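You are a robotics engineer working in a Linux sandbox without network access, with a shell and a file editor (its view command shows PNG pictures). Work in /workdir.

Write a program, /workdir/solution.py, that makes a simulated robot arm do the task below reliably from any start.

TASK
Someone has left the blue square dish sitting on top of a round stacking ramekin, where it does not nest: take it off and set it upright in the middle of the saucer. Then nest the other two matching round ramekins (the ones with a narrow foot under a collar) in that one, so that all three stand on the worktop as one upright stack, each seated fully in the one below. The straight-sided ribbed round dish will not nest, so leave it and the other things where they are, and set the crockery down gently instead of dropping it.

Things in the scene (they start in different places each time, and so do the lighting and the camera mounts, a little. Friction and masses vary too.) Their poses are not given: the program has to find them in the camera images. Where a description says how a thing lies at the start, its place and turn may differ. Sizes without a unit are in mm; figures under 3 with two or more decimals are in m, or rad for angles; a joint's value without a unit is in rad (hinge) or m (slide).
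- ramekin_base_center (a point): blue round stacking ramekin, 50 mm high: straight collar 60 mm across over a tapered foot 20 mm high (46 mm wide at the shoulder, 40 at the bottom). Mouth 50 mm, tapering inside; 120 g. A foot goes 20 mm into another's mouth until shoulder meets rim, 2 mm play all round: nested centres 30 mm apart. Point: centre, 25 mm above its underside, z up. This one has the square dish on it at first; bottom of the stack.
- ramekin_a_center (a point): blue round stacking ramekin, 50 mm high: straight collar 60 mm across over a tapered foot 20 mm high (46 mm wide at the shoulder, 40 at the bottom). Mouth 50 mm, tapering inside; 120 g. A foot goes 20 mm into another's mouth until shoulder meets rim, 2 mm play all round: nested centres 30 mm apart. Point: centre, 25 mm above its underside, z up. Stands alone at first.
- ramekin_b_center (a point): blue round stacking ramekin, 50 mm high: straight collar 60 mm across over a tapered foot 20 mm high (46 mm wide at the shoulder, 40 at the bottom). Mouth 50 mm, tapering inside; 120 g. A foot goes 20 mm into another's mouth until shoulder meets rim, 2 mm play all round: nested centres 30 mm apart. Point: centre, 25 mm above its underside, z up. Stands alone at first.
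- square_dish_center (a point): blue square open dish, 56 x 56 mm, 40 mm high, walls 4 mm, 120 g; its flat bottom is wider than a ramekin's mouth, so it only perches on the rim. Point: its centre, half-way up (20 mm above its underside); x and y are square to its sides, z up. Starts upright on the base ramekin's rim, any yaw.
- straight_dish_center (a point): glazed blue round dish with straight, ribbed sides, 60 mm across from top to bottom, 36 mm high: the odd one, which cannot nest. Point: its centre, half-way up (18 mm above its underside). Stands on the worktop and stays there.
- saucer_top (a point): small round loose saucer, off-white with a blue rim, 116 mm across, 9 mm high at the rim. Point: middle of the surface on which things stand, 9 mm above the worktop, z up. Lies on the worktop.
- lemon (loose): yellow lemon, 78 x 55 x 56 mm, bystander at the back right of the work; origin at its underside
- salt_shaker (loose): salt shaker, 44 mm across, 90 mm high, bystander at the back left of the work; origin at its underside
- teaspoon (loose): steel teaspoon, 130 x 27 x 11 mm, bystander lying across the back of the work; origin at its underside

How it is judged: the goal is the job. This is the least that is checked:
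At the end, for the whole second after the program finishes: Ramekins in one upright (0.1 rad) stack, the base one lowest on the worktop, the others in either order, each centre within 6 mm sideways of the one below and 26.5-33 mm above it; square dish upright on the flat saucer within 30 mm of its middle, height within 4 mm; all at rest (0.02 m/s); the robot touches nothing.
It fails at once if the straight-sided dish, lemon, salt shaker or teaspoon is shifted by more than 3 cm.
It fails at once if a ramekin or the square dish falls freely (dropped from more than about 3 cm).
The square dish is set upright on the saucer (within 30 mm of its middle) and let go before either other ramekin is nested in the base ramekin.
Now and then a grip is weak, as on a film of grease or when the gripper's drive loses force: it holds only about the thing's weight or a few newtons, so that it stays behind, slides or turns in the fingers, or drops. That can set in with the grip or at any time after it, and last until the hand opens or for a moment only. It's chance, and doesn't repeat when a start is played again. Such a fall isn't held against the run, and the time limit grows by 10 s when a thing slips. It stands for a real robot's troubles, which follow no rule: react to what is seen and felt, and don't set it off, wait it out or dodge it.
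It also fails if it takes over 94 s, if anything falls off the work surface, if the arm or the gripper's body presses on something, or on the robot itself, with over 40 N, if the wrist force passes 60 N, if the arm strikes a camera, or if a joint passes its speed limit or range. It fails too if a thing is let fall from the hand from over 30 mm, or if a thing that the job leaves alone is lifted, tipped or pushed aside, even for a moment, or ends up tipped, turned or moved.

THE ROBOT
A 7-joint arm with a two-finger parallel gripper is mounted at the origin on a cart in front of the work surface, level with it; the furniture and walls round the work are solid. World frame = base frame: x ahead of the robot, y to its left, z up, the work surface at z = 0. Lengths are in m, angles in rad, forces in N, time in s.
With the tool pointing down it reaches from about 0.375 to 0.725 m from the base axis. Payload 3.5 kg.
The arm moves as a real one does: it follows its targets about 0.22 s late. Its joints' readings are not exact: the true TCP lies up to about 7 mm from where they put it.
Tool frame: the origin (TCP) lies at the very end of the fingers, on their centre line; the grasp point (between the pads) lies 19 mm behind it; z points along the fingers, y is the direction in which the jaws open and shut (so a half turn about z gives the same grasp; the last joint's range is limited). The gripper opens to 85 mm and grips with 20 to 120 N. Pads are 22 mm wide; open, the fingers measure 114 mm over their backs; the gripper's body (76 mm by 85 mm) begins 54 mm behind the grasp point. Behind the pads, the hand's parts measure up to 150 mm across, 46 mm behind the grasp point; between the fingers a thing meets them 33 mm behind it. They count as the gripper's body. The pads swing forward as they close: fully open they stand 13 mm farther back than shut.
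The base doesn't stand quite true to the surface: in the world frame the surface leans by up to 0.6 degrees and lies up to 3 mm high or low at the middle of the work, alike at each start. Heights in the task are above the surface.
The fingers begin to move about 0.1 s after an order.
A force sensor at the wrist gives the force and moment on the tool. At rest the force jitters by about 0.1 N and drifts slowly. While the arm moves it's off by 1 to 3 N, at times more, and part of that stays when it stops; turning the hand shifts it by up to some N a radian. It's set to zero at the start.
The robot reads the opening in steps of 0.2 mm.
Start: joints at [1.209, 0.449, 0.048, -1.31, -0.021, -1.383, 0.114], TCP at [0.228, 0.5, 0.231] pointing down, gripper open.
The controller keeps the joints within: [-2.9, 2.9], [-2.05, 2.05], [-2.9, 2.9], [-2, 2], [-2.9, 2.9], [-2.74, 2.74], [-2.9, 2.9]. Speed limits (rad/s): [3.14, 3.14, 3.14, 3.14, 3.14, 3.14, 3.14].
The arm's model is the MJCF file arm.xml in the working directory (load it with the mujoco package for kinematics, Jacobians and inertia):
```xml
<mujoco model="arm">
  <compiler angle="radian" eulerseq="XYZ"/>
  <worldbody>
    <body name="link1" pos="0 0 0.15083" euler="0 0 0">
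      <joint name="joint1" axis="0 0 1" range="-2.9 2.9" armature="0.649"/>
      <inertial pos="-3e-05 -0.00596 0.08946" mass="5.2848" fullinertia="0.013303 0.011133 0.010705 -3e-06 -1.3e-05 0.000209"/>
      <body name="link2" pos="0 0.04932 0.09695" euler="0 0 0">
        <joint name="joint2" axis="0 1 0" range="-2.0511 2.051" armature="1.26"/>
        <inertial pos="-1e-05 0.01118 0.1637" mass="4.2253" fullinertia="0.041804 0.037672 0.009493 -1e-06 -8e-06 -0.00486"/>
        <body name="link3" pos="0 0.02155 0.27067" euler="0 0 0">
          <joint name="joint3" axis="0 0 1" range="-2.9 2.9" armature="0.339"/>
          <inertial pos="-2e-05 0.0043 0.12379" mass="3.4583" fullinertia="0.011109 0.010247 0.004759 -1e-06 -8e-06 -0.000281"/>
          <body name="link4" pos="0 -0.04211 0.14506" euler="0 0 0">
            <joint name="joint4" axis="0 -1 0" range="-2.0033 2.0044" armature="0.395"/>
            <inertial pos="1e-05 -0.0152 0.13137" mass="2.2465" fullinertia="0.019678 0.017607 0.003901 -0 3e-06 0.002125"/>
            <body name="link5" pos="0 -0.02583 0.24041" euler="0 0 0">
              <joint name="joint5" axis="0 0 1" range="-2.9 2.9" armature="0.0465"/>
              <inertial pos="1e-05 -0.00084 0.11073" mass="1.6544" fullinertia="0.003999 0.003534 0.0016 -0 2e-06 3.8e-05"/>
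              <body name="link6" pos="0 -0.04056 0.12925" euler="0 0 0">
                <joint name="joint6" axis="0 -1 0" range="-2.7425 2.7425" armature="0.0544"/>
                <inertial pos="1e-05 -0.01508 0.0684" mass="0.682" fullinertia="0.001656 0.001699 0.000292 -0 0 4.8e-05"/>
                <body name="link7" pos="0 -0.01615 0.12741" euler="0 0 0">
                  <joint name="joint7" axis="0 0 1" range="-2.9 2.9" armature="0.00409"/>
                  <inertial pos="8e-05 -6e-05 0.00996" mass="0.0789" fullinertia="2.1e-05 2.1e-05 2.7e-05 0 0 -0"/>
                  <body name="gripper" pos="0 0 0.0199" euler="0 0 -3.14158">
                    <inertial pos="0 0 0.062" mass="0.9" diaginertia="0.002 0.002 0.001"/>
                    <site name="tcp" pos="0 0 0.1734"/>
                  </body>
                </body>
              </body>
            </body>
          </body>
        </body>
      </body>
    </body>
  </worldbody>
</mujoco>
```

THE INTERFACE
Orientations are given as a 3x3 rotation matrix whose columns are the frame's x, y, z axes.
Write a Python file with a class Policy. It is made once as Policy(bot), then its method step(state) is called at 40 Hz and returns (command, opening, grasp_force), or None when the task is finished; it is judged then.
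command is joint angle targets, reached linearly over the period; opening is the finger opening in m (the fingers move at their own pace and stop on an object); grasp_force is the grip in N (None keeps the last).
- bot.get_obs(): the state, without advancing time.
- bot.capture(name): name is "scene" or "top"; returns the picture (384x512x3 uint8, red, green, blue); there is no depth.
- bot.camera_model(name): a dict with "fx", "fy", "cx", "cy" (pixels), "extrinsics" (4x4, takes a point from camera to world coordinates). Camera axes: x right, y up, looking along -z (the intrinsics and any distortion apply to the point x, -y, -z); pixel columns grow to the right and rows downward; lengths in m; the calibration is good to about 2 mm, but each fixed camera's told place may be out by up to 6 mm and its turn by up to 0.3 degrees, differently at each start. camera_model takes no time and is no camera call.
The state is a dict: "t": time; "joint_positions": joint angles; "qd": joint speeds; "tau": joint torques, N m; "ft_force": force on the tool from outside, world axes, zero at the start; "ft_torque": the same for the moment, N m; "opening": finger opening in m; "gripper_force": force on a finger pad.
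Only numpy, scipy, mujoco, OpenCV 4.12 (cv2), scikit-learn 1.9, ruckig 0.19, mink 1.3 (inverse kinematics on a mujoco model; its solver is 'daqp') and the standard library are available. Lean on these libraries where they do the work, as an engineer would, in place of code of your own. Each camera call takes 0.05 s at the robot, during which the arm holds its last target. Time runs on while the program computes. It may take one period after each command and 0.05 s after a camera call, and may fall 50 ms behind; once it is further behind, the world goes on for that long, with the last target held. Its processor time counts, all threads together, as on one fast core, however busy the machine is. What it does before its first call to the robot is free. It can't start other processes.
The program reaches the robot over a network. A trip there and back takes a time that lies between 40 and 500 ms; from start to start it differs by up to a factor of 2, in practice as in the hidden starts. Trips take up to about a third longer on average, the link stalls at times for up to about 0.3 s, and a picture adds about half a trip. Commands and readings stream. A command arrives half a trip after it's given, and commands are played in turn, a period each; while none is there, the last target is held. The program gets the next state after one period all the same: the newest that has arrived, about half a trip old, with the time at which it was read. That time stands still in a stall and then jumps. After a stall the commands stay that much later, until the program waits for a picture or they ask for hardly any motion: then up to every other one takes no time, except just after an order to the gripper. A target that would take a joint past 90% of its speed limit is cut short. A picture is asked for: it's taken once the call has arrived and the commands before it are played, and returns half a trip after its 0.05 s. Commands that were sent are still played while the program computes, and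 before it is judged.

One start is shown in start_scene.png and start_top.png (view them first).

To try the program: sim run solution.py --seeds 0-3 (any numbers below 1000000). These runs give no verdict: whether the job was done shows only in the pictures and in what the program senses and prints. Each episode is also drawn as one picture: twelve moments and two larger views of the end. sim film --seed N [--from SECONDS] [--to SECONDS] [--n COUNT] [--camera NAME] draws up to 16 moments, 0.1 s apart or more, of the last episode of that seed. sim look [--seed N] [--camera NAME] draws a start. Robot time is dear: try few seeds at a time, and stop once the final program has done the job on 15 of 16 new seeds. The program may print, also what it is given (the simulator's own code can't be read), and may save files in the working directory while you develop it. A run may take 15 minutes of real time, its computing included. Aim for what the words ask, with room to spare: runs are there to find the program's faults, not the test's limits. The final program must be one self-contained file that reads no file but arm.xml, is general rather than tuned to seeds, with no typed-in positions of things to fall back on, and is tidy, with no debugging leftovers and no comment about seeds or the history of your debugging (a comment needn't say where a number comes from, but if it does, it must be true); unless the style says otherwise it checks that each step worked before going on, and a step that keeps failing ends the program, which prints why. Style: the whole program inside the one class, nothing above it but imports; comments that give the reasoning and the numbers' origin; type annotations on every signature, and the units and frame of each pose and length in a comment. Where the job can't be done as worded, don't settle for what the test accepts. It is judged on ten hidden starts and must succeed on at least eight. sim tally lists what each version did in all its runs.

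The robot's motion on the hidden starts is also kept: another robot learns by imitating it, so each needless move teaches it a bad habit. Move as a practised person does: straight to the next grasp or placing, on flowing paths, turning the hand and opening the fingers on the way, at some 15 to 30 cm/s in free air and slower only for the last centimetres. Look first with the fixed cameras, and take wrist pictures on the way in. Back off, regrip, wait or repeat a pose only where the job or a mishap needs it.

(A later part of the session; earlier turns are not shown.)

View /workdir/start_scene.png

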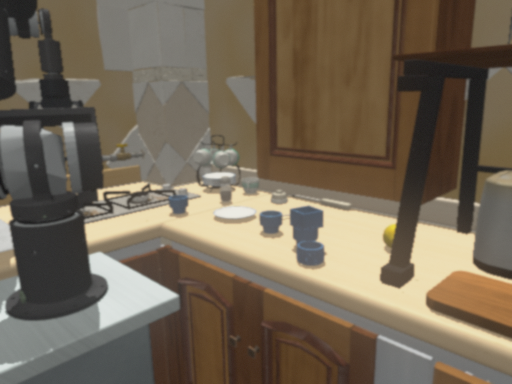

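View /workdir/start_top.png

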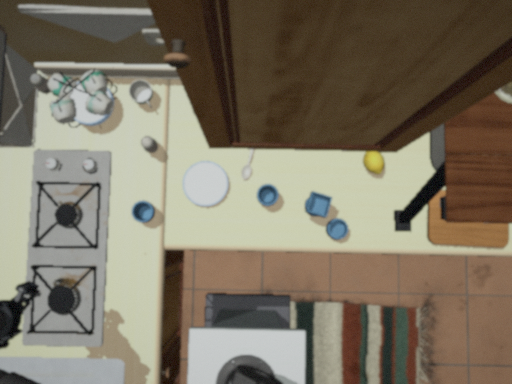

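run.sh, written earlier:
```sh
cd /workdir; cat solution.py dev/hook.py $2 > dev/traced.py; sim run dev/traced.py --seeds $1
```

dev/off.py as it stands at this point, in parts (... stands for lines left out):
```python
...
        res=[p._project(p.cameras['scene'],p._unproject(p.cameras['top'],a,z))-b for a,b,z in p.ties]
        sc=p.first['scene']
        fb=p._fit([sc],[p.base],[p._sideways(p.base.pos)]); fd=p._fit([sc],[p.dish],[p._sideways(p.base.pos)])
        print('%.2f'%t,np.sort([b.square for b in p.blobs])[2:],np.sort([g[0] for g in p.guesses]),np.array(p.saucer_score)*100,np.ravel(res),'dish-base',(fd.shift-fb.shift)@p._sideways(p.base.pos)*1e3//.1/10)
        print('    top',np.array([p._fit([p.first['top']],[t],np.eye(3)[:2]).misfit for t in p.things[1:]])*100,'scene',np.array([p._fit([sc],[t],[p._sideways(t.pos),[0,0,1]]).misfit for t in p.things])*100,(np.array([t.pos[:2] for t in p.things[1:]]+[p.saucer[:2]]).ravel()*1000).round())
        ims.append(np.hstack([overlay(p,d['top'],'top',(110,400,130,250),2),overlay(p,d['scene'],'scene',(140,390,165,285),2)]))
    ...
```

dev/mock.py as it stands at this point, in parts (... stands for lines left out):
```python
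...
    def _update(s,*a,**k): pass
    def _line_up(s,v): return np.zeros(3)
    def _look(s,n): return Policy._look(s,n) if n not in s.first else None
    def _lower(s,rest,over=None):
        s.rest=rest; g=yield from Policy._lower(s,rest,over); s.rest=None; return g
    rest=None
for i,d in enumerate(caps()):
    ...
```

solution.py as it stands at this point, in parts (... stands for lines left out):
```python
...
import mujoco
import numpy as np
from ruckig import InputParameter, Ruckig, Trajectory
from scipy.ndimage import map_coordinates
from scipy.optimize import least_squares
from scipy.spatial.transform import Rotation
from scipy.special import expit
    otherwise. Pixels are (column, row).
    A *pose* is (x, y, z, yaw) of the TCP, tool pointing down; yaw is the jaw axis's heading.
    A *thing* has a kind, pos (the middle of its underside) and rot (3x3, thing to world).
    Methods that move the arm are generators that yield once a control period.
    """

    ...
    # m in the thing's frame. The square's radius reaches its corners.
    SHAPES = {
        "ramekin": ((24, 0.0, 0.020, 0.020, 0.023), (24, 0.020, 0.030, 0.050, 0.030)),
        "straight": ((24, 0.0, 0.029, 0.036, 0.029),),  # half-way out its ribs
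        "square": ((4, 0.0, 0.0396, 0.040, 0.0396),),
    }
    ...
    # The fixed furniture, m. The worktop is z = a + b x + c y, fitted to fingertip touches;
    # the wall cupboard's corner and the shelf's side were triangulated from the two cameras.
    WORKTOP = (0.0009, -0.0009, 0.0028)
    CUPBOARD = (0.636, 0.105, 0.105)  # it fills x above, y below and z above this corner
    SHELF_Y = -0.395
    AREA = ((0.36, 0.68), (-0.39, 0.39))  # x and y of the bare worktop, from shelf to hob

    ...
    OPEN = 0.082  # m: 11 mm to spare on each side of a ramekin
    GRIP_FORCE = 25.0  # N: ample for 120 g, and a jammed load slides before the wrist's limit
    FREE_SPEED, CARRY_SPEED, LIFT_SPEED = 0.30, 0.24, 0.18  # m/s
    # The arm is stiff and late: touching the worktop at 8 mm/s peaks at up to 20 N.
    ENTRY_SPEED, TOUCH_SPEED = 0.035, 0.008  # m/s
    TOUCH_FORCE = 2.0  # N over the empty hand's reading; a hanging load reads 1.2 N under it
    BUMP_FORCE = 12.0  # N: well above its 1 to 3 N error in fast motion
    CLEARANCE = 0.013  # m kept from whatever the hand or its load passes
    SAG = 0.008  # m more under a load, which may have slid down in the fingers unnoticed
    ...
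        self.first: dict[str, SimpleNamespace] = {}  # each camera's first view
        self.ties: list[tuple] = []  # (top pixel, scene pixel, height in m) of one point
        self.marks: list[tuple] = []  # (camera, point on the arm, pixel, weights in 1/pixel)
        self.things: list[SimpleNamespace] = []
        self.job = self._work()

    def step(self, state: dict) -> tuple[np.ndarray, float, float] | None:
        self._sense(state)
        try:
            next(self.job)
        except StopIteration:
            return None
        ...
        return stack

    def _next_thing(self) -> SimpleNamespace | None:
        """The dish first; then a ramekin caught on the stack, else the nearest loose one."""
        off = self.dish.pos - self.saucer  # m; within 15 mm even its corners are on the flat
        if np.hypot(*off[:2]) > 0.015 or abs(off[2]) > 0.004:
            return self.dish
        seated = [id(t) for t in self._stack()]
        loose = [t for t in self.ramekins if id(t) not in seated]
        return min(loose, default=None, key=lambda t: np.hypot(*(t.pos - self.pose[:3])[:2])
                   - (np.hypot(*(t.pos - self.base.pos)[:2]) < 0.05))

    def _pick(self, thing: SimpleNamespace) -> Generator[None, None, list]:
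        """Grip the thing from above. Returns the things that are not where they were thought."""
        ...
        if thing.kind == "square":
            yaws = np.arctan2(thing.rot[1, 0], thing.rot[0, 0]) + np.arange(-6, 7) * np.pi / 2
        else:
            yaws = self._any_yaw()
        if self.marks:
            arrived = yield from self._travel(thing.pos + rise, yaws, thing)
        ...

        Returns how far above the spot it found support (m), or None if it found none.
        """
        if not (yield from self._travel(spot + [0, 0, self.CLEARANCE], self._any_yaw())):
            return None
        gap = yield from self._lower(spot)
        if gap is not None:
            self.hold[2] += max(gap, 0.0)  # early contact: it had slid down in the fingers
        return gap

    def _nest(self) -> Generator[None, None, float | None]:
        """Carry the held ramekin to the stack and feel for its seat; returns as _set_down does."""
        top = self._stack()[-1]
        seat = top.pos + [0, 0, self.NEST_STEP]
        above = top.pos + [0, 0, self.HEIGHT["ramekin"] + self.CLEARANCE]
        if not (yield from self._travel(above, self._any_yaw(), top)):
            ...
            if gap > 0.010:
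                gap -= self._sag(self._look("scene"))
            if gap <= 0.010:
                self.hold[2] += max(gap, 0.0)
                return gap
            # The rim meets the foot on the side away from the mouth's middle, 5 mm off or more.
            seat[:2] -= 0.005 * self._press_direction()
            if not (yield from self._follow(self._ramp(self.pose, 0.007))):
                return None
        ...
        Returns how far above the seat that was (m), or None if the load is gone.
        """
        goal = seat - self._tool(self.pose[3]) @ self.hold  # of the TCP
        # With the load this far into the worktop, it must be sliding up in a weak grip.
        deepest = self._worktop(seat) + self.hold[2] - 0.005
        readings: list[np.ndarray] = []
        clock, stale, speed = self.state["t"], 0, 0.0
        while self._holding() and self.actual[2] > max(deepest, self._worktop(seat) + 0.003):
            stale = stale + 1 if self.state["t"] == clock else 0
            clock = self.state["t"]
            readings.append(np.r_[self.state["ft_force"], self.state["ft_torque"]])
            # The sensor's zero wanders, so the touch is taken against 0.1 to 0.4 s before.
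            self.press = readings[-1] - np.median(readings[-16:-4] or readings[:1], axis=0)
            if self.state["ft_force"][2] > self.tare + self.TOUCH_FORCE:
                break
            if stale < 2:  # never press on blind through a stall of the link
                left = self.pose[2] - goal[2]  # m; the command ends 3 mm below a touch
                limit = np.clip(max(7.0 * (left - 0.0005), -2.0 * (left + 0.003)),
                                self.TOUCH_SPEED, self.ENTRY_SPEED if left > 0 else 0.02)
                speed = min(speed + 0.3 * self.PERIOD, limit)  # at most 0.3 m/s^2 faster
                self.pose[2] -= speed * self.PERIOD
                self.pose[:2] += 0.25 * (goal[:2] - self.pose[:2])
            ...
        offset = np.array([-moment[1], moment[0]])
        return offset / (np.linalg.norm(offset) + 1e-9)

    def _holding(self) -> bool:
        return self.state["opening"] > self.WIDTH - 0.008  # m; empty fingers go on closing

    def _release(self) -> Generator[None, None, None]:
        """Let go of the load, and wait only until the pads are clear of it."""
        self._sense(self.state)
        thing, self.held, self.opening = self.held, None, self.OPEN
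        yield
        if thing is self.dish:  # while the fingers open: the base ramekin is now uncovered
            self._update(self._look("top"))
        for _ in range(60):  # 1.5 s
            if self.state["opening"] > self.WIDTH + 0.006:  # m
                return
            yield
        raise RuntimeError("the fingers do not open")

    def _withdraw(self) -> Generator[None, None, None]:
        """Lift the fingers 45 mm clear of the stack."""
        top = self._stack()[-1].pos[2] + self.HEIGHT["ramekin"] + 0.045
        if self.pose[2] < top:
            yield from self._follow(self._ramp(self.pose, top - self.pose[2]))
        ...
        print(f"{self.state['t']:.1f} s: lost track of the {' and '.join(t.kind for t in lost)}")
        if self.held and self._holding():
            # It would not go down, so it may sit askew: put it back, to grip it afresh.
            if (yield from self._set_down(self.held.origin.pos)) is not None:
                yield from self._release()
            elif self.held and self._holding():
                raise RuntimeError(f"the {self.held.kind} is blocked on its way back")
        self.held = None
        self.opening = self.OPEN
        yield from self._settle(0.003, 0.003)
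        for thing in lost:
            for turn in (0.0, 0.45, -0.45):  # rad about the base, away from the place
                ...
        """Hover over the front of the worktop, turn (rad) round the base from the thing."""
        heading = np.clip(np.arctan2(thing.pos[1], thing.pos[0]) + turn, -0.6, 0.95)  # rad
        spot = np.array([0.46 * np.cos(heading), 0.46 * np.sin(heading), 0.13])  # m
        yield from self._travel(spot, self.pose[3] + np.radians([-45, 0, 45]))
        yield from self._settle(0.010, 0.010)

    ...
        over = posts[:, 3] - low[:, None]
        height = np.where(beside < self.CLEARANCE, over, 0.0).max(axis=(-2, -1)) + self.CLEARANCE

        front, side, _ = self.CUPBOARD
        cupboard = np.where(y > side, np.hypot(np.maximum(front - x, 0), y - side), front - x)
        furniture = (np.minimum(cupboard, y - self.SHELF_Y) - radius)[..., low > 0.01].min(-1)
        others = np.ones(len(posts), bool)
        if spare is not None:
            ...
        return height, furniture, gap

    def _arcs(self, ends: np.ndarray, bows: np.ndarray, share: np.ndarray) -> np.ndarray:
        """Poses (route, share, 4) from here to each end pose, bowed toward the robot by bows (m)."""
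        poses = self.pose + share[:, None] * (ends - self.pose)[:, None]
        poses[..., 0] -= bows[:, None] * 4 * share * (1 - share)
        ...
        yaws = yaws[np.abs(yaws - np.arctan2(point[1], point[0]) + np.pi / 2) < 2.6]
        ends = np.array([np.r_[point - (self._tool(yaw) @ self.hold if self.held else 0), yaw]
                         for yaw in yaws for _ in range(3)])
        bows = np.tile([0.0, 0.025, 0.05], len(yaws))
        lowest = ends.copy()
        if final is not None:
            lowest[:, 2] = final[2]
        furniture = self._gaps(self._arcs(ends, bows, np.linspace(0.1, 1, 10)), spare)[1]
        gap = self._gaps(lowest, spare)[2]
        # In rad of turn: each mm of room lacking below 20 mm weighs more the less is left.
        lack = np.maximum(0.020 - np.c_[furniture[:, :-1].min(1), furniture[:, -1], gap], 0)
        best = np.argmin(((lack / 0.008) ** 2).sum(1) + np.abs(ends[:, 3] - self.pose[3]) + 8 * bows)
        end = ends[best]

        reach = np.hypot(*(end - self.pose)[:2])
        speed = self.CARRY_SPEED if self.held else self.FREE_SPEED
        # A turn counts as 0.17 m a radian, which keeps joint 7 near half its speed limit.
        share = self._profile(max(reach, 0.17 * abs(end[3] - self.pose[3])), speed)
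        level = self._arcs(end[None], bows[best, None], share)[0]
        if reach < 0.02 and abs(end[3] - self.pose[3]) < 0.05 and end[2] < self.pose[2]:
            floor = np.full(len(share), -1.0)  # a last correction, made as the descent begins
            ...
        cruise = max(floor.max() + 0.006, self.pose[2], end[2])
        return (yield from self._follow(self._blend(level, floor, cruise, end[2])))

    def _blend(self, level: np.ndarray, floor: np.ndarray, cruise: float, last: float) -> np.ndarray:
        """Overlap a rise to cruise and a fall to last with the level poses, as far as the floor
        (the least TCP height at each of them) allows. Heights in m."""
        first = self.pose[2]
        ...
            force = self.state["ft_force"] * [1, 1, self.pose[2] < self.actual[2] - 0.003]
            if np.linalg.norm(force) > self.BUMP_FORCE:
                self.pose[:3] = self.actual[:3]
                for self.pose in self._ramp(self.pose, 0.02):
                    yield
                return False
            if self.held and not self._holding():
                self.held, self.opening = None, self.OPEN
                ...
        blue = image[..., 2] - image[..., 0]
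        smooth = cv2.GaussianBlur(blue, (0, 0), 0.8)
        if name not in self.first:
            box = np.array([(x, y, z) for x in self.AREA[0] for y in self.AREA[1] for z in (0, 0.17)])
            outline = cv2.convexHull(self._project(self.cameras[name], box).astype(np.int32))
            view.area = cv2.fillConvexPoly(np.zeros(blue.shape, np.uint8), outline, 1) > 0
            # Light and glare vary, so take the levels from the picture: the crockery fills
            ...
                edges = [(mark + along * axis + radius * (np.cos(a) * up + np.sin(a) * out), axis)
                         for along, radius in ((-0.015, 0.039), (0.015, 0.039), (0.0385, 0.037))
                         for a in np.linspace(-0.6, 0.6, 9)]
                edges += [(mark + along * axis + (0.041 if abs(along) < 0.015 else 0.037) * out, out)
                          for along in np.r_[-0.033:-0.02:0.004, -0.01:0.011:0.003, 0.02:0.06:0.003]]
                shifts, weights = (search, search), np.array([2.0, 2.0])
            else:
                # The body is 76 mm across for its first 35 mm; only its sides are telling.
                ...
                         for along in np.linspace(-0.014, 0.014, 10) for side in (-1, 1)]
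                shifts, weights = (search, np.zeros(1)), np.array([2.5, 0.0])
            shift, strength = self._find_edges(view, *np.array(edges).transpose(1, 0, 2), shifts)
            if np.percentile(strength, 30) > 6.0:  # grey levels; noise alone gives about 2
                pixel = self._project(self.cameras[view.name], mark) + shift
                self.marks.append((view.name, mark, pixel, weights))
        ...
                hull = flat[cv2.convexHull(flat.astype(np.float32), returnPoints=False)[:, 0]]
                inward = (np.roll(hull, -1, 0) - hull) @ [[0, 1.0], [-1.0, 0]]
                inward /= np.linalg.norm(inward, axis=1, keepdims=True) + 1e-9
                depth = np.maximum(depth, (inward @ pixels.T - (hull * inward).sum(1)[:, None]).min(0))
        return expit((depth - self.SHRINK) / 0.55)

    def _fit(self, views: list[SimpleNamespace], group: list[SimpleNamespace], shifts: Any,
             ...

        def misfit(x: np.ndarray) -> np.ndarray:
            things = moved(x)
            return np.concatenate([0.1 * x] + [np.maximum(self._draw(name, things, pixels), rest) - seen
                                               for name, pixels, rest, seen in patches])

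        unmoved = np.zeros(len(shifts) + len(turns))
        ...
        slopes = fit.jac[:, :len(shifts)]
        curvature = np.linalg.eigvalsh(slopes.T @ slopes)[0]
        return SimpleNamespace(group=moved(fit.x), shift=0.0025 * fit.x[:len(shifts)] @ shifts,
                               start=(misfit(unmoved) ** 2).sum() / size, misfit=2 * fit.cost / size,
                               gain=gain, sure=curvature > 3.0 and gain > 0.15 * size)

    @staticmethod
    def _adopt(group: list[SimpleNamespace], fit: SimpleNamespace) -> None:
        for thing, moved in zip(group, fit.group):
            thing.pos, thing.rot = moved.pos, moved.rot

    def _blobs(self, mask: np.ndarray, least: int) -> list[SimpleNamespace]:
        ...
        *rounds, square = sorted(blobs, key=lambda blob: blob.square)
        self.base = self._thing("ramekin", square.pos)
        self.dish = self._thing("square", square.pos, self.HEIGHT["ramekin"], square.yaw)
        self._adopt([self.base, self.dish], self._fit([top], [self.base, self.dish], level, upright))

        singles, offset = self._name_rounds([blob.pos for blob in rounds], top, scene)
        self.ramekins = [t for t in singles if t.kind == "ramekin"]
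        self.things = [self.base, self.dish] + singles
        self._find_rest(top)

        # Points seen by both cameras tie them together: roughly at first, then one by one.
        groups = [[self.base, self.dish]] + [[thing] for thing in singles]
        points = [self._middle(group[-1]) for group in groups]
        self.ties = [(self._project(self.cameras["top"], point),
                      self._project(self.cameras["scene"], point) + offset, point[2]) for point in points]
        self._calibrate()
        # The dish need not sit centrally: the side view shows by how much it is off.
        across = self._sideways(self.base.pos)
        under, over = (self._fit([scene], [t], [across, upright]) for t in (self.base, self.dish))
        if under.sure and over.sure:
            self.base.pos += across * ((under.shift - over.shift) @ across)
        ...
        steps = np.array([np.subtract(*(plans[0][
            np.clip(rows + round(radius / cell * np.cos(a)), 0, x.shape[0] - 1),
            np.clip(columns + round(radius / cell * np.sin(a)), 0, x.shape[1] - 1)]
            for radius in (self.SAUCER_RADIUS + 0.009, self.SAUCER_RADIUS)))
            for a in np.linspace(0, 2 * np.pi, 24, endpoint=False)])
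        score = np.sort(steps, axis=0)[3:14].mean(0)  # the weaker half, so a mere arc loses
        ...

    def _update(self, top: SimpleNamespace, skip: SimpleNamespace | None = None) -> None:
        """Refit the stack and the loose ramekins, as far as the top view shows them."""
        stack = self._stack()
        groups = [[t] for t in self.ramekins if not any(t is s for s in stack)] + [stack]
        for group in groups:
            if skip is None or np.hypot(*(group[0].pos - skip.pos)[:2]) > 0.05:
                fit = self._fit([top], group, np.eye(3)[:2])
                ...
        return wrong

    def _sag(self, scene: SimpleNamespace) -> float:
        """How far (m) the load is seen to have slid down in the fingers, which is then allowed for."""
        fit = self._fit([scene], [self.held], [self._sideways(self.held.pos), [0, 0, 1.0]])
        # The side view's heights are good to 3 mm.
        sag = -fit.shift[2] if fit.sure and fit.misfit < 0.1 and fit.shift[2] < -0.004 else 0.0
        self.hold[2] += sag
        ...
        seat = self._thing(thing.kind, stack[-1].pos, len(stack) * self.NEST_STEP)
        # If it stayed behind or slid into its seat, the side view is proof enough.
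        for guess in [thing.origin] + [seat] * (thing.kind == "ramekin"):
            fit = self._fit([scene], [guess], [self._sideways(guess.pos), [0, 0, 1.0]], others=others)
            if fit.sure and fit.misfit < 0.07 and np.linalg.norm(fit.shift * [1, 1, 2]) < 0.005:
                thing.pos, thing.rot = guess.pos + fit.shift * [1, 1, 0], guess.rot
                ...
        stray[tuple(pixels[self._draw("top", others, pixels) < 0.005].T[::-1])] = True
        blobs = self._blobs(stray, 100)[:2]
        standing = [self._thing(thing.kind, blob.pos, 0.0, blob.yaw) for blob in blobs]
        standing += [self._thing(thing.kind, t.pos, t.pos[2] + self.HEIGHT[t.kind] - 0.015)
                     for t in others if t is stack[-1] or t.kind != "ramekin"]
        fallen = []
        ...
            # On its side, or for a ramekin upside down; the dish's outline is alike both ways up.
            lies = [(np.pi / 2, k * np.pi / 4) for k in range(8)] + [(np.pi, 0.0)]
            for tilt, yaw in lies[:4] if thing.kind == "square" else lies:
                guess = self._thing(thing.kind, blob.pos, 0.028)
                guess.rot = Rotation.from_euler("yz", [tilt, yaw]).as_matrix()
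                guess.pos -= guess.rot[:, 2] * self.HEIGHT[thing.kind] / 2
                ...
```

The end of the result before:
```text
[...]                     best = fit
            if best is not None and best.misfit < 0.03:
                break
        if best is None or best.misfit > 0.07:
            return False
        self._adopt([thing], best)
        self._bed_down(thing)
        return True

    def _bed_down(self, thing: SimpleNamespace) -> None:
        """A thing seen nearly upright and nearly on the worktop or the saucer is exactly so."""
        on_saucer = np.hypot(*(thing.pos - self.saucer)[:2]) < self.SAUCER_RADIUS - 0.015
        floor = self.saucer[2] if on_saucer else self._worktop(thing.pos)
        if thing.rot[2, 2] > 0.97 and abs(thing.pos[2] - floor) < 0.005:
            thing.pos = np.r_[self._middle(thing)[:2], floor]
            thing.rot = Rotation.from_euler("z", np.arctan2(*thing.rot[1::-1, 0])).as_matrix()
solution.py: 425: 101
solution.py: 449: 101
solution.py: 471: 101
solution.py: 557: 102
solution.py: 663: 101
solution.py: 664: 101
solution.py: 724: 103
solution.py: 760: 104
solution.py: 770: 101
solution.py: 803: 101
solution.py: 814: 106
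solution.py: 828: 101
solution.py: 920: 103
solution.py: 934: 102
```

```bash
cd /workdir; python - <<'E'
s=open('solution.py').read()
def rep(a,b,new):
    global s
    i=s.index(a); j=s.index(b,i) if b else len(s); s=s[:i]+new+s[j:]
def sub(a,b):
    global s
    assert a in s,a; s=s.replace(a,b)
sub("from scipy.ndimage import map_coordinates\n","")
sub("  # half-way out its ribs","  # ribbed, so it looks a little slimmer")
sub("CUPBOARD = (0.636, 0.105, 0.105)  # it fills x above, y below and z above this corner","CUPBOARD = (0.636, 0.105)  # its front's x and its left side's y; it hangs down to z = 0.105")
sub("SHELF_Y = -0.395","SHELF_Y = -0.40"); sub("front, side, _ = self.CUPBOARD","front, side = self.CUPBOARD")
sub("        furniture = (np.minimum(cupboard","        # The pads and the load may pass under the cupboard.\n        furniture = (np.minimum(cupboard")
sub("peaks at up to 20 N","peaks at about 20 N")
sub("well above its 1 to 3 N error","well above the sensor's 1 to 3 N error")
sub("  # grey levels; noise alone gives about 2","  # grey levels: most of the edges show")
sub("The side view's heights are good to 3 mm.","Less than 4 mm may be the side view's own error.")
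sub('''        self.things: list[SimpleNamespace] = []
''','''        # All the blue crockery. The survey also sets base, dish, ramekins (the other two), saucer
        # (the middle of its flat, m) and bystanders.
        self.things: list[SimpleNamespace] = []
''')
sub('''    Methods that move the arm''','''    A *view* is a picture with what is derived from it, and the arm's posture at that moment.
    Methods that move the arm''')
sub('''None:
        self._sense(state)
        try:''','''None:
        """One period: joint targets (rad), opening (m) and grip (N), or None at the end."""
        self._sense(state)
        try:''')
sub("else the nearest loose one.","else the one that saves most travel.")
sub('''        return min(loose, default=None, key=lambda t: np.hypot(*(t.pos - self.pose[:3])[:2])
                   - (np.hypot(*(t.pos - self.base.pos)[:2]) < 0.05))
''','''
        def rank(thing: SimpleNamespace) -> tuple[bool, float]:
            from_base = np.hypot(*(thing.pos - self.base.pos)[:2])  # m
            return from_base > 0.05, np.hypot(*(thing.pos - self.pose[:3])[:2]) - from_base

        return min(loose, key=rank, default=None)
''')
sub('''        top = self._stack()[-1]
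        seat =''','''        stack = self._stack()
        top = stack[-1]
        seat =''')
sub('''                self.hold[2] += max(gap, 0.0)
                return gap
''','''                self.hold[2] += max(gap, 0.0)
                for thing in stack if gap > -0.004 else []:  # seated: the stack is right here
                    thing.pos[:2] = self.held.pos[:2]
                return gap
''')
rep("        # With the load this far into","        readings: list","")
sub("max(deepest, self._worktop(seat) + 0.003):","self._worktop(seat) + 0.003:")
rep('''            if self.state["ft_force"][2] > self.tare''',"                speed = min(","""            pushes = np.array(readings[-6:])[:, 2] - self.tare  # N
            # A weak grip cannot press, but past the seat it is enough that the weight is gone.
            if pushes[-1] > self.TOUCH_FORCE or (self.actual[2] < goal[2] - 0.002
                                                 and pushes.mean() > 0.0):
                break
            if stale < 2:  # never press on blind through a stall of the link
                left = self.pose[2] - goal[2] - 0.0005  # m before the creep
                limit = np.clip(7.0 * left, self.TOUCH_SPEED, self.ENTRY_SPEED)
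""")
rep("    def _release","    def _withdraw",'''    def _release(self) -> Generator[None, None, None]:
        """Let go of any load, and wait only until the pads are clear of it."""
        self._sense(self.state)  # the load's last pose, with any slide allowed for
        thing, self.held, self.opening = self.held, None, self.OPEN
        yield
        if thing is self.dish:  # while the fingers open: the base ramekin is now uncovered
            self._update(self._look("top"))
        for _ in range(60):  # 1.5 s
            if self.state["opening"] > self.WIDTH + 0.006:  # m
                return
            yield
        raise RuntimeError("the fingers do not open")

''')
rep("            if (yield from self._set_down(self.held.origin","        yield from self._settle(0.003, 0.003)",'''            gap = yield from self._set_down(self.held.origin.pos)
            if gap is None and self.held and self._holding():
                raise RuntimeError(f"the {self.held.kind} is blocked on its way back")
        yield from self._release()
''')
sub("self.pose[3] + np.radians([-45, 0, 45])","self._any_yaw()")
sub('''    def _holding(self) -> bool:
''','''    def _holding(self) -> bool:
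        """Whether the closed fingers still have the load between them."""
''')
sub('''fit: SimpleNamespace) -> None:
''','''fit: SimpleNamespace) -> None:
        """Give the group the poses of its fitted copies."""
''')
sub('''                for self.pose in self._ramp(self.pose, 0.02):
                    yield
''','''                for clear in self._ramp(self.pose, 0.02):  # m: up and off whatever it met
                    self.pose = clear
                    yield
''')
sub('''        """Poses (route, share, 4) from here to each end pose, bowed toward the robot by bows (m)."""''','''        """Poses (route, share, 4) from here to each end pose, bowed toward the robot (m)."""''')
sub('''        best = np.argmin(((lack / 0.008) ** 2).sum(1) + np.abs(ends[:, 3] - self.pose[3]) + 8 * bows)
''','''        turns = np.abs(ends[:, 3] - self.pose[3])
        best = np.argmin(((lack / 0.008) ** 2).sum(1) + turns + 8 * bows)
''')
sub("# In rad of turn: each mm of room lacking below 20 mm weighs more the less is left.","# Costs in rad of turn: 8 mm less than 20 mm of room counts as 1, a 25 mm bow as 0.2.")
s=s.replace("abs(end[3] - self.pose[3])","turns[best]")
sub('''        bows = np.tile([0.0, 0.025, 0.05], len(yaws))''','''        bows = np.tile([0.0, 0.025, 0.05], len(yaws))  # m, to keep off the cupboard''')
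sub('''cruise: float, last: float) -> np.ndarray:''','''cruise: float,
               last: float) -> np.ndarray:''')
sub('''            box = np.array([(x, y, z) for x in self.AREA[0] for y in self.AREA[1] for z in (0, 0.17)])''','''            box = np.array([(x, y, z) for x in self.AREA[0] for y in self.AREA[1]
                            for z in (0.0, 0.17)])  # m: up to a carried ramekin's rim''')
rep("                edges += [(mark + along * axis + (0.041","                shifts, weights = (search, search)",'''                edges += [(mark + along * axis + radius * out, out) for radius, stretch in (
                    (0.037, np.r_[-0.033:-0.02:0.004, 0.02:0.06:0.003]),
                    (0.041, np.r_[-0.01:0.011:0.003])) for along in stretch]  # its far outline
''')
sub("        return expit((depth","        # The blur is about a pixel wide.\n        return expit((depth")
sub('''                depth = np.maximum(depth, (inward @ pixels.T - (hull * inward).sum(1)[:, None]).min(0))''','''                inside = inward @ pixels.T - (hull * inward).sum(1)[:, None]
                depth = np.maximum(depth, inside.min(0))''')
sub('''            return np.concatenate([0.1 * x] + [np.maximum(self._draw(name, things, pixels), rest) - seen
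                                               for name, pixels, rest, seen in patches])''','''            wrong = [np.maximum(self._draw(name, things, pixels), rest) - seen
                     for name, pixels, rest, seen in patches]
            return np.concatenate([0.1 * x, *wrong])  # the weak pull keeps a hidden group still''')
sub('''                               start=(misfit(unmoved) ** 2).sum() / size, misfit=2 * fit.cost / size,
                               gain=gain, sure=curvature > 3.0 and gain > 0.15 * size)''','''                               start=(misfit(unmoved) ** 2).sum() / size,
                               misfit=2 * fit.cost / size, gain=gain,
                               sure=curvature > 3.0 and gain > 0.15 * size)''')
sub('''        self._adopt([self.base, self.dish], self._fit([top], [self.base, self.dish], level, upright))''','''        tower = [self.base, self.dish]
        self._adopt(tower, self._fit([top], tower, level, upright))''')
sub("self.things = [self.base, self.dish] + singles","self.things = tower + singles"); sub("groups = [[self.base, self.dish]] +","groups = [tower] +"); sub("for t in (self.base, self.dish))","for t in tower)")
sub('''+ offset, point[2]) for point in points]''','''+ offset, point[2])
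                     for point in points]''')
sub('''"""How far (m) the load is seen to have slid down in the fingers, which is then allowed for."""''','''"""How far (m) the load is seen to have slid down in the fingers; allows for it too."""''')
sub('''            fit = self._fit([scene], [guess], [self._sideways(guess.pos), [0, 0, 1.0]], others=others)''','''            fit = self._fit([scene], [guess], [self._sideways(guess.pos), [0, 0, 1.0]], (), others)''')
sub('''        standing += [self._thing''','''        # Those on another start 15 mm below its rim (m), between nested and perched.
        standing += [self._thing''')
sub("guess = self._thing(thing.kind, blob.pos, 0.028)","guess = self._thing(thing.kind, blob.pos, 0.028)  # m: its centre when lying")
sub("            for radius in (self.SAUCER_RADIUS + 0.009, self.SAUCER_RADIUS)))","            for radius in (self.SAUCER_RADIUS + 0.009, self.SAUCER_RADIUS)))  # m: off it, on it")
open('solution.py','w').write(s)
E
awk 'length>100{print FILENAME": "FNR": "length}' solution.py
sed -i "s/np.sort(\[b.square for b in p.blobs\])\[2:\],np.sort(\[g\[0\] for g in p.guesses\]),np.array(p.saucer_score)\*100,/[t.kind[:3] for t in sorted(p.things[2:],key=lambda t:t.pos[1])],/" dev/off.py
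sed -i "s/def _lower(s,rest,over=None)/def _lower(s,seat)/; s/s.rest=rest; g=yield from Policy._lower(s,rest,over)/s.rest=seat[2]; g=yield from Policy._lower(s,seat)/; s/fk(q)\[0\]/fk(q+DQ)[0]/; s/fk(r\[0\])/fk(r[0]+DQ)/" dev/mock.py
export OMP_NUM_THREADS=1 OPENBLAS_NUM_THREADS=1; python dev/off.py | grep -v top | cut -c1-90; python dev/mock.py 2>&1 | grep -v Warn | tail -8
```

```bash
cd /workdir; echo 0 > dev/which; sh dev/run.sh 10 dev/fault.py; echo 3 > dev/which; sh dev/run.sh 14-15 dev/fault.py;  echo 5 > dev/which; sh dev/run.sh 0 dev/fault.py
```

```text
solution.py: 147: 102
solution.py: 850: 101
0.16 ['str', 'ram', 'ram'] [-0.04 -0.07 -0.01 -0.08  0.09  0.32 -0.1  -0.09] dish-base -0.
0.14 ['ram', 'str', 'ram'] [-0.09  0.41 -0.03 -0.15 -0.07 -0.16  0.19  0.05] dish-base -0.
0.15 ['ram', 'str', 'ram'] [-0.05 -0.04  0.07 -0.09  0.11  0.12 -0.12 -0.05] dish-base 0.1
0.13 ['str', 'ram', 'ram'] [-0.08  0.09 -0.16  0.15 -0.07 -0.01  0.43 -0.26] dish-base 0.4
0.14 ['ram', 'ram', 'str'] [ 0.05  0.07  0.06 -0.   -0.03 -0.17 -0.06  0.11] dish-base -0.
0.14 ['ram', 'ram', 'str'] [-0.04  0.22  0.09 -0.34  0.02  0.44 -0.01 -0.29] dish-base -0.
0.14 ['ram', 'str', 'ram'] [-0.17  0.14  0.16 -0.04 -0.02 -0.02  0.03 -0.  ] dish-base -1.
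0.17 ['ram', 'str', 'ram'] [ 0.07  0.02  0.19 -0.31 -0.36  0.14  0.08  0.11] dish-base -0.
0.15 ['ram', 'ram', 'str'] [ 0.08 -0.13 -0.05 -0.24  0.01 -0.09 -0.04  0.52] dish-base 0.3
0.15 ['ram', 'ram', 'str'] [-0.11 -0.12  0.16  0.27  0.05 -0.05] dish-base 0.7
0.16 ['ram', 'ram', 'str'] [ 0.08 -0.13 -0.09 -0.07  0.01  0.34] dish-base -0.7
0.15 ['ram', 'str', 'ram'] [ 0.03  0.07  0.01 -0.01 -0.2   0.12  0.16 -0.26] dish-base 0.1
0.17 ['str', 'ram', 'ram'] [-0.1  -0.1   0.03  0.14 -0.01  0.02  0.08 -0.09] dish-base 0.2
0.15 ['ram', 'str', 'ram'] [ 0.08  0.11 -0.03 -0.13  0.15  0.03 -0.14  0.  ] dish-base -1.
Done at 18.2 s
10 qd [0.7 0.6 0.2 0.7 0.1 0.5 0.9] ikerr 0.0 tilt nan gaps [55.6 -7.9] cpu 0.002
Done at 20.7 s
11 qd [0.8 0.5 0.2 0.6 0.1 0.5 1. ] ikerr 0.1 tilt nan gaps [90.5 -7.9] cpu 0.002
Done at 22.9 s
12 qd [0.8 0.6 0.2 0.7 0.1 0.5 1.1] ikerr 0.0 tilt nan gaps [64.  -7.9] cpu 0.002
Done at 20.0 s
13 qd [0.6 0.5 0.2 0.6 0.1 0.5 1.1] ikerr 0.0 tilt nan gaps [16.7 -7.9] cpu 0.003
```

```text
seed 10: stopped at 9.27 s: the program stopped with an error, or used up its computing time (9.27 s, 0.13 s of it while the program computed)
  peaks (forces smoothed over 0.04 s; joint_speed as a share of its limit): {'wrist_N': 10.5, 'joint_speed': 0.29}
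  printed:
    Traceback (most recent call last):
      File "/workdir/dev/traced.py", line 1048, in step
        r=_Q.step(s,st)
      File "/workdir/dev/traced.py", line 1025, in step
        r=_P.step(s,st)
      File "/workdir/dev/traced.py", line 106, in step
        next(self.job)
        ~~~~^^^^^^^^^^
      File "/workdir/dev/traced.py", line 133, in _work
        lost = yield from self._place(thing)
               ^^^^^^^^^^^^^^^^^^^^^^^^^^^^^
      File "/workdir/dev/traced.py", line 207, in _place
        gap = yield from (self._set_down(self.saucer) if thing is self.dish else self._nest())
                                                                                 ~~~~~~~~~~^^
    TypeError: Policy._nest() missing 2 required positional arguments: 'top' and 'seat'
    ('drop', 'ramekin', 0.55, 1)
    3.1 sight 2 [ 0.  -0.6  0. ] at [441.2  47.9 104.5] yaw -5
    4.2 sight 2 [-0.5  0.5  0. ] at [441.2  47.3  61. ] yaw -5
    6.8 lower gap -0.2 [0.3 0.5 3.5] [-0.7 -0.7] hold [ 0.7  0.  10.4]
    9.2 sight 2 [ 0.4 -0.3  0. ] at [ 505.  -241.5   21.2] yaw -5
seed 10 drawn, picture: /workdir/pics/film_34_10.png
1 run
seed 14: stopped at 9.44 s: the program stopped with an error, or used up its computing time (9.44 s, 0.14 s of it while the program computed)
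  peaks (forces smoothed over 0.04 s; joint_speed as a share of its limit): {'wrist_N': 9.23, 'joint_speed': 0.22}
  printed:
    Traceback (most recent call last):
      File "/workdir/dev/traced.py", line 1048, in step
        r=_Q.step(s,st)
      File "/workdir/dev/traced.py", line 1025, in step
        r=_P.step(s,st)
      File "/workdir/dev/traced.py", line 106, in step
        next(self.job)
        ~~~~^^^^^^^^^^
      File "/workdir/dev/traced.py", line 133, in _work
        lost = yield from self._place(thing)
               ^^^^^^^^^^^^^^^^^^^^^^^^^^^^^
      File "/workdir/dev/traced.py", line 207, in _place
        gap = yield from (self._set_down(self.saucer) if thing is self.dish else self._nest())
                                                                                 ~~~~~~~~~~^^
    TypeError: Policy._nest() missing 2 required positional arguments: 'top' and 'seat'
    ('drop', 'ramekin', 0.5, 2)
    3.2 sight 2 [ 2.4 -4.7  0. ] at [482.7   4.  104.2] yaw -51
    4.4 sight 2 [ 0.2 -0.2  0. ] at [485.5  -0.6  60.9] yaw -51
    7.0 lower gap -0.2 [-0.  -0.1  4. ] [-0.4  0.9] hold [-0.2  0.  10.3]
    9.3 sight 2 [-0.   0.2  0. ] at [ 499.4 -314.2   21.1] yaw -51
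seed 15: stopped at 11.38 s: the program stopped with an error, or used up its computing time (11.38 s, 0.13 s of it while the program computed)
  peaks (forces smoothed over 0.04 s; joint_speed as a share of its limit): {'wrist_N': 10.26, 'joint_speed': 0.27}
  printed:
    Traceback (most recent call last):
      File "/workdir/dev/traced.py", line 1048, in step
        r=_Q.step(s,st)
      File "/workdir/dev/traced.py", line 1025, in step
        r=_P.step(s,st)
      File "/workdir/dev/traced.py", line 106, in step
        next(self.job)
        ~~~~^^^^^^^^^^
      File "/workdir/dev/traced.py", line 133, in _work
        lost = yield from self._place(thing)
               ^^^^^^^^^^^^^^^^^^^^^^^^^^^^^
      File "/workdir/dev/traced.py", line 207, in _place
        gap = yield from (self._set_down(self.saucer) if thing is self.dish else self._nest())
                                                                                 ~~~~~~~~~~^^
    TypeError: Policy._nest() missing 2 required positional arguments: 'top' and 'seat'
    ('drop', 'ramekin', 0.5, 2)
    4.0 sight 2 [-1.  -0.7  0. ] at [ 440.3 -226.3  103.3] yaw -61
    5.2 sight 2 [-0.2  0.2  0. ] at [ 439.5 -227.2   60.1] yaw -61
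    7.8 lower gap -0.3 [0.2 0.3 4.9] [-0.6  0.8] hold [ 0.1  0.  10.4]
    11.3 sight 2 [ 0.1 -0.1  0. ] at [478.7 327.3  22.7] yaw -61
seed 14 drawn, picture: /workdir/pics/film_36_14.png
seed 15 drawn, picture: /workdir/pics/film_36_15.png
2 run
seed 0: stopped at 9.56 s: the program stopped with an error, or used up its computing time (9.56 s, 0.12 s of it while the program computed)
  peaks (forces smoothed over 0.04 s; joint_speed as a share of its limit): {'wrist_N': 10.97, 'joint_speed': 0.39}
  printed:
    Traceback (most recent call last):
      File "/workdir/dev/traced.py", line 1048, in step
        r=_Q.step(s,st)
      File "/workdir/dev/traced.py", line 1025, in step
        r=_P.step(s,st)
      File "/workdir/dev/traced.py", line 106, in step
        next(self.job)
        ~~~~^^^^^^^^^^
      File "/workdir/dev/traced.py", line 133, in _work
        lost = yield from self._place(thing)
               ^^^^^^^^^^^^^^^^^^^^^^^^^^^^^
      File "/workdir/dev/traced.py", line 207, in _place
        gap = yield from (self._set_down(self.saucer) if thing is self.dish else self._nest())
                                                                                 ~~~~~~~~~~^^
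    TypeError: Policy._nest() missing 2 required positional arguments: 'top' and 'seat'
    ('drop', 'ramekin', 0.93, 1)
    3.1 sight 2 [-2.   2.7  0. ] at [580.6  98.  104.7] yaw 41
    4.3 sight 2 [-0.3  0.4  0. ] at [579.1 101.2  61.2] yaw 41
    6.9 lower gap 0.2 [-0.6  0.1  4.3] [ 1. -0.] hold [-0.1  0.  10.5]
    9.4 sight 2 [ 0.3 -0.   0. ] at [414.2  62.6  22.1] yaw 41
    9.4   fit ['scene'] ['squ']  [-1.4  0.9 -0.2] mis 0.073 0.065 True
seed 0 drawn, picture: /workdir/pics/film_37_0.png
1 run
```

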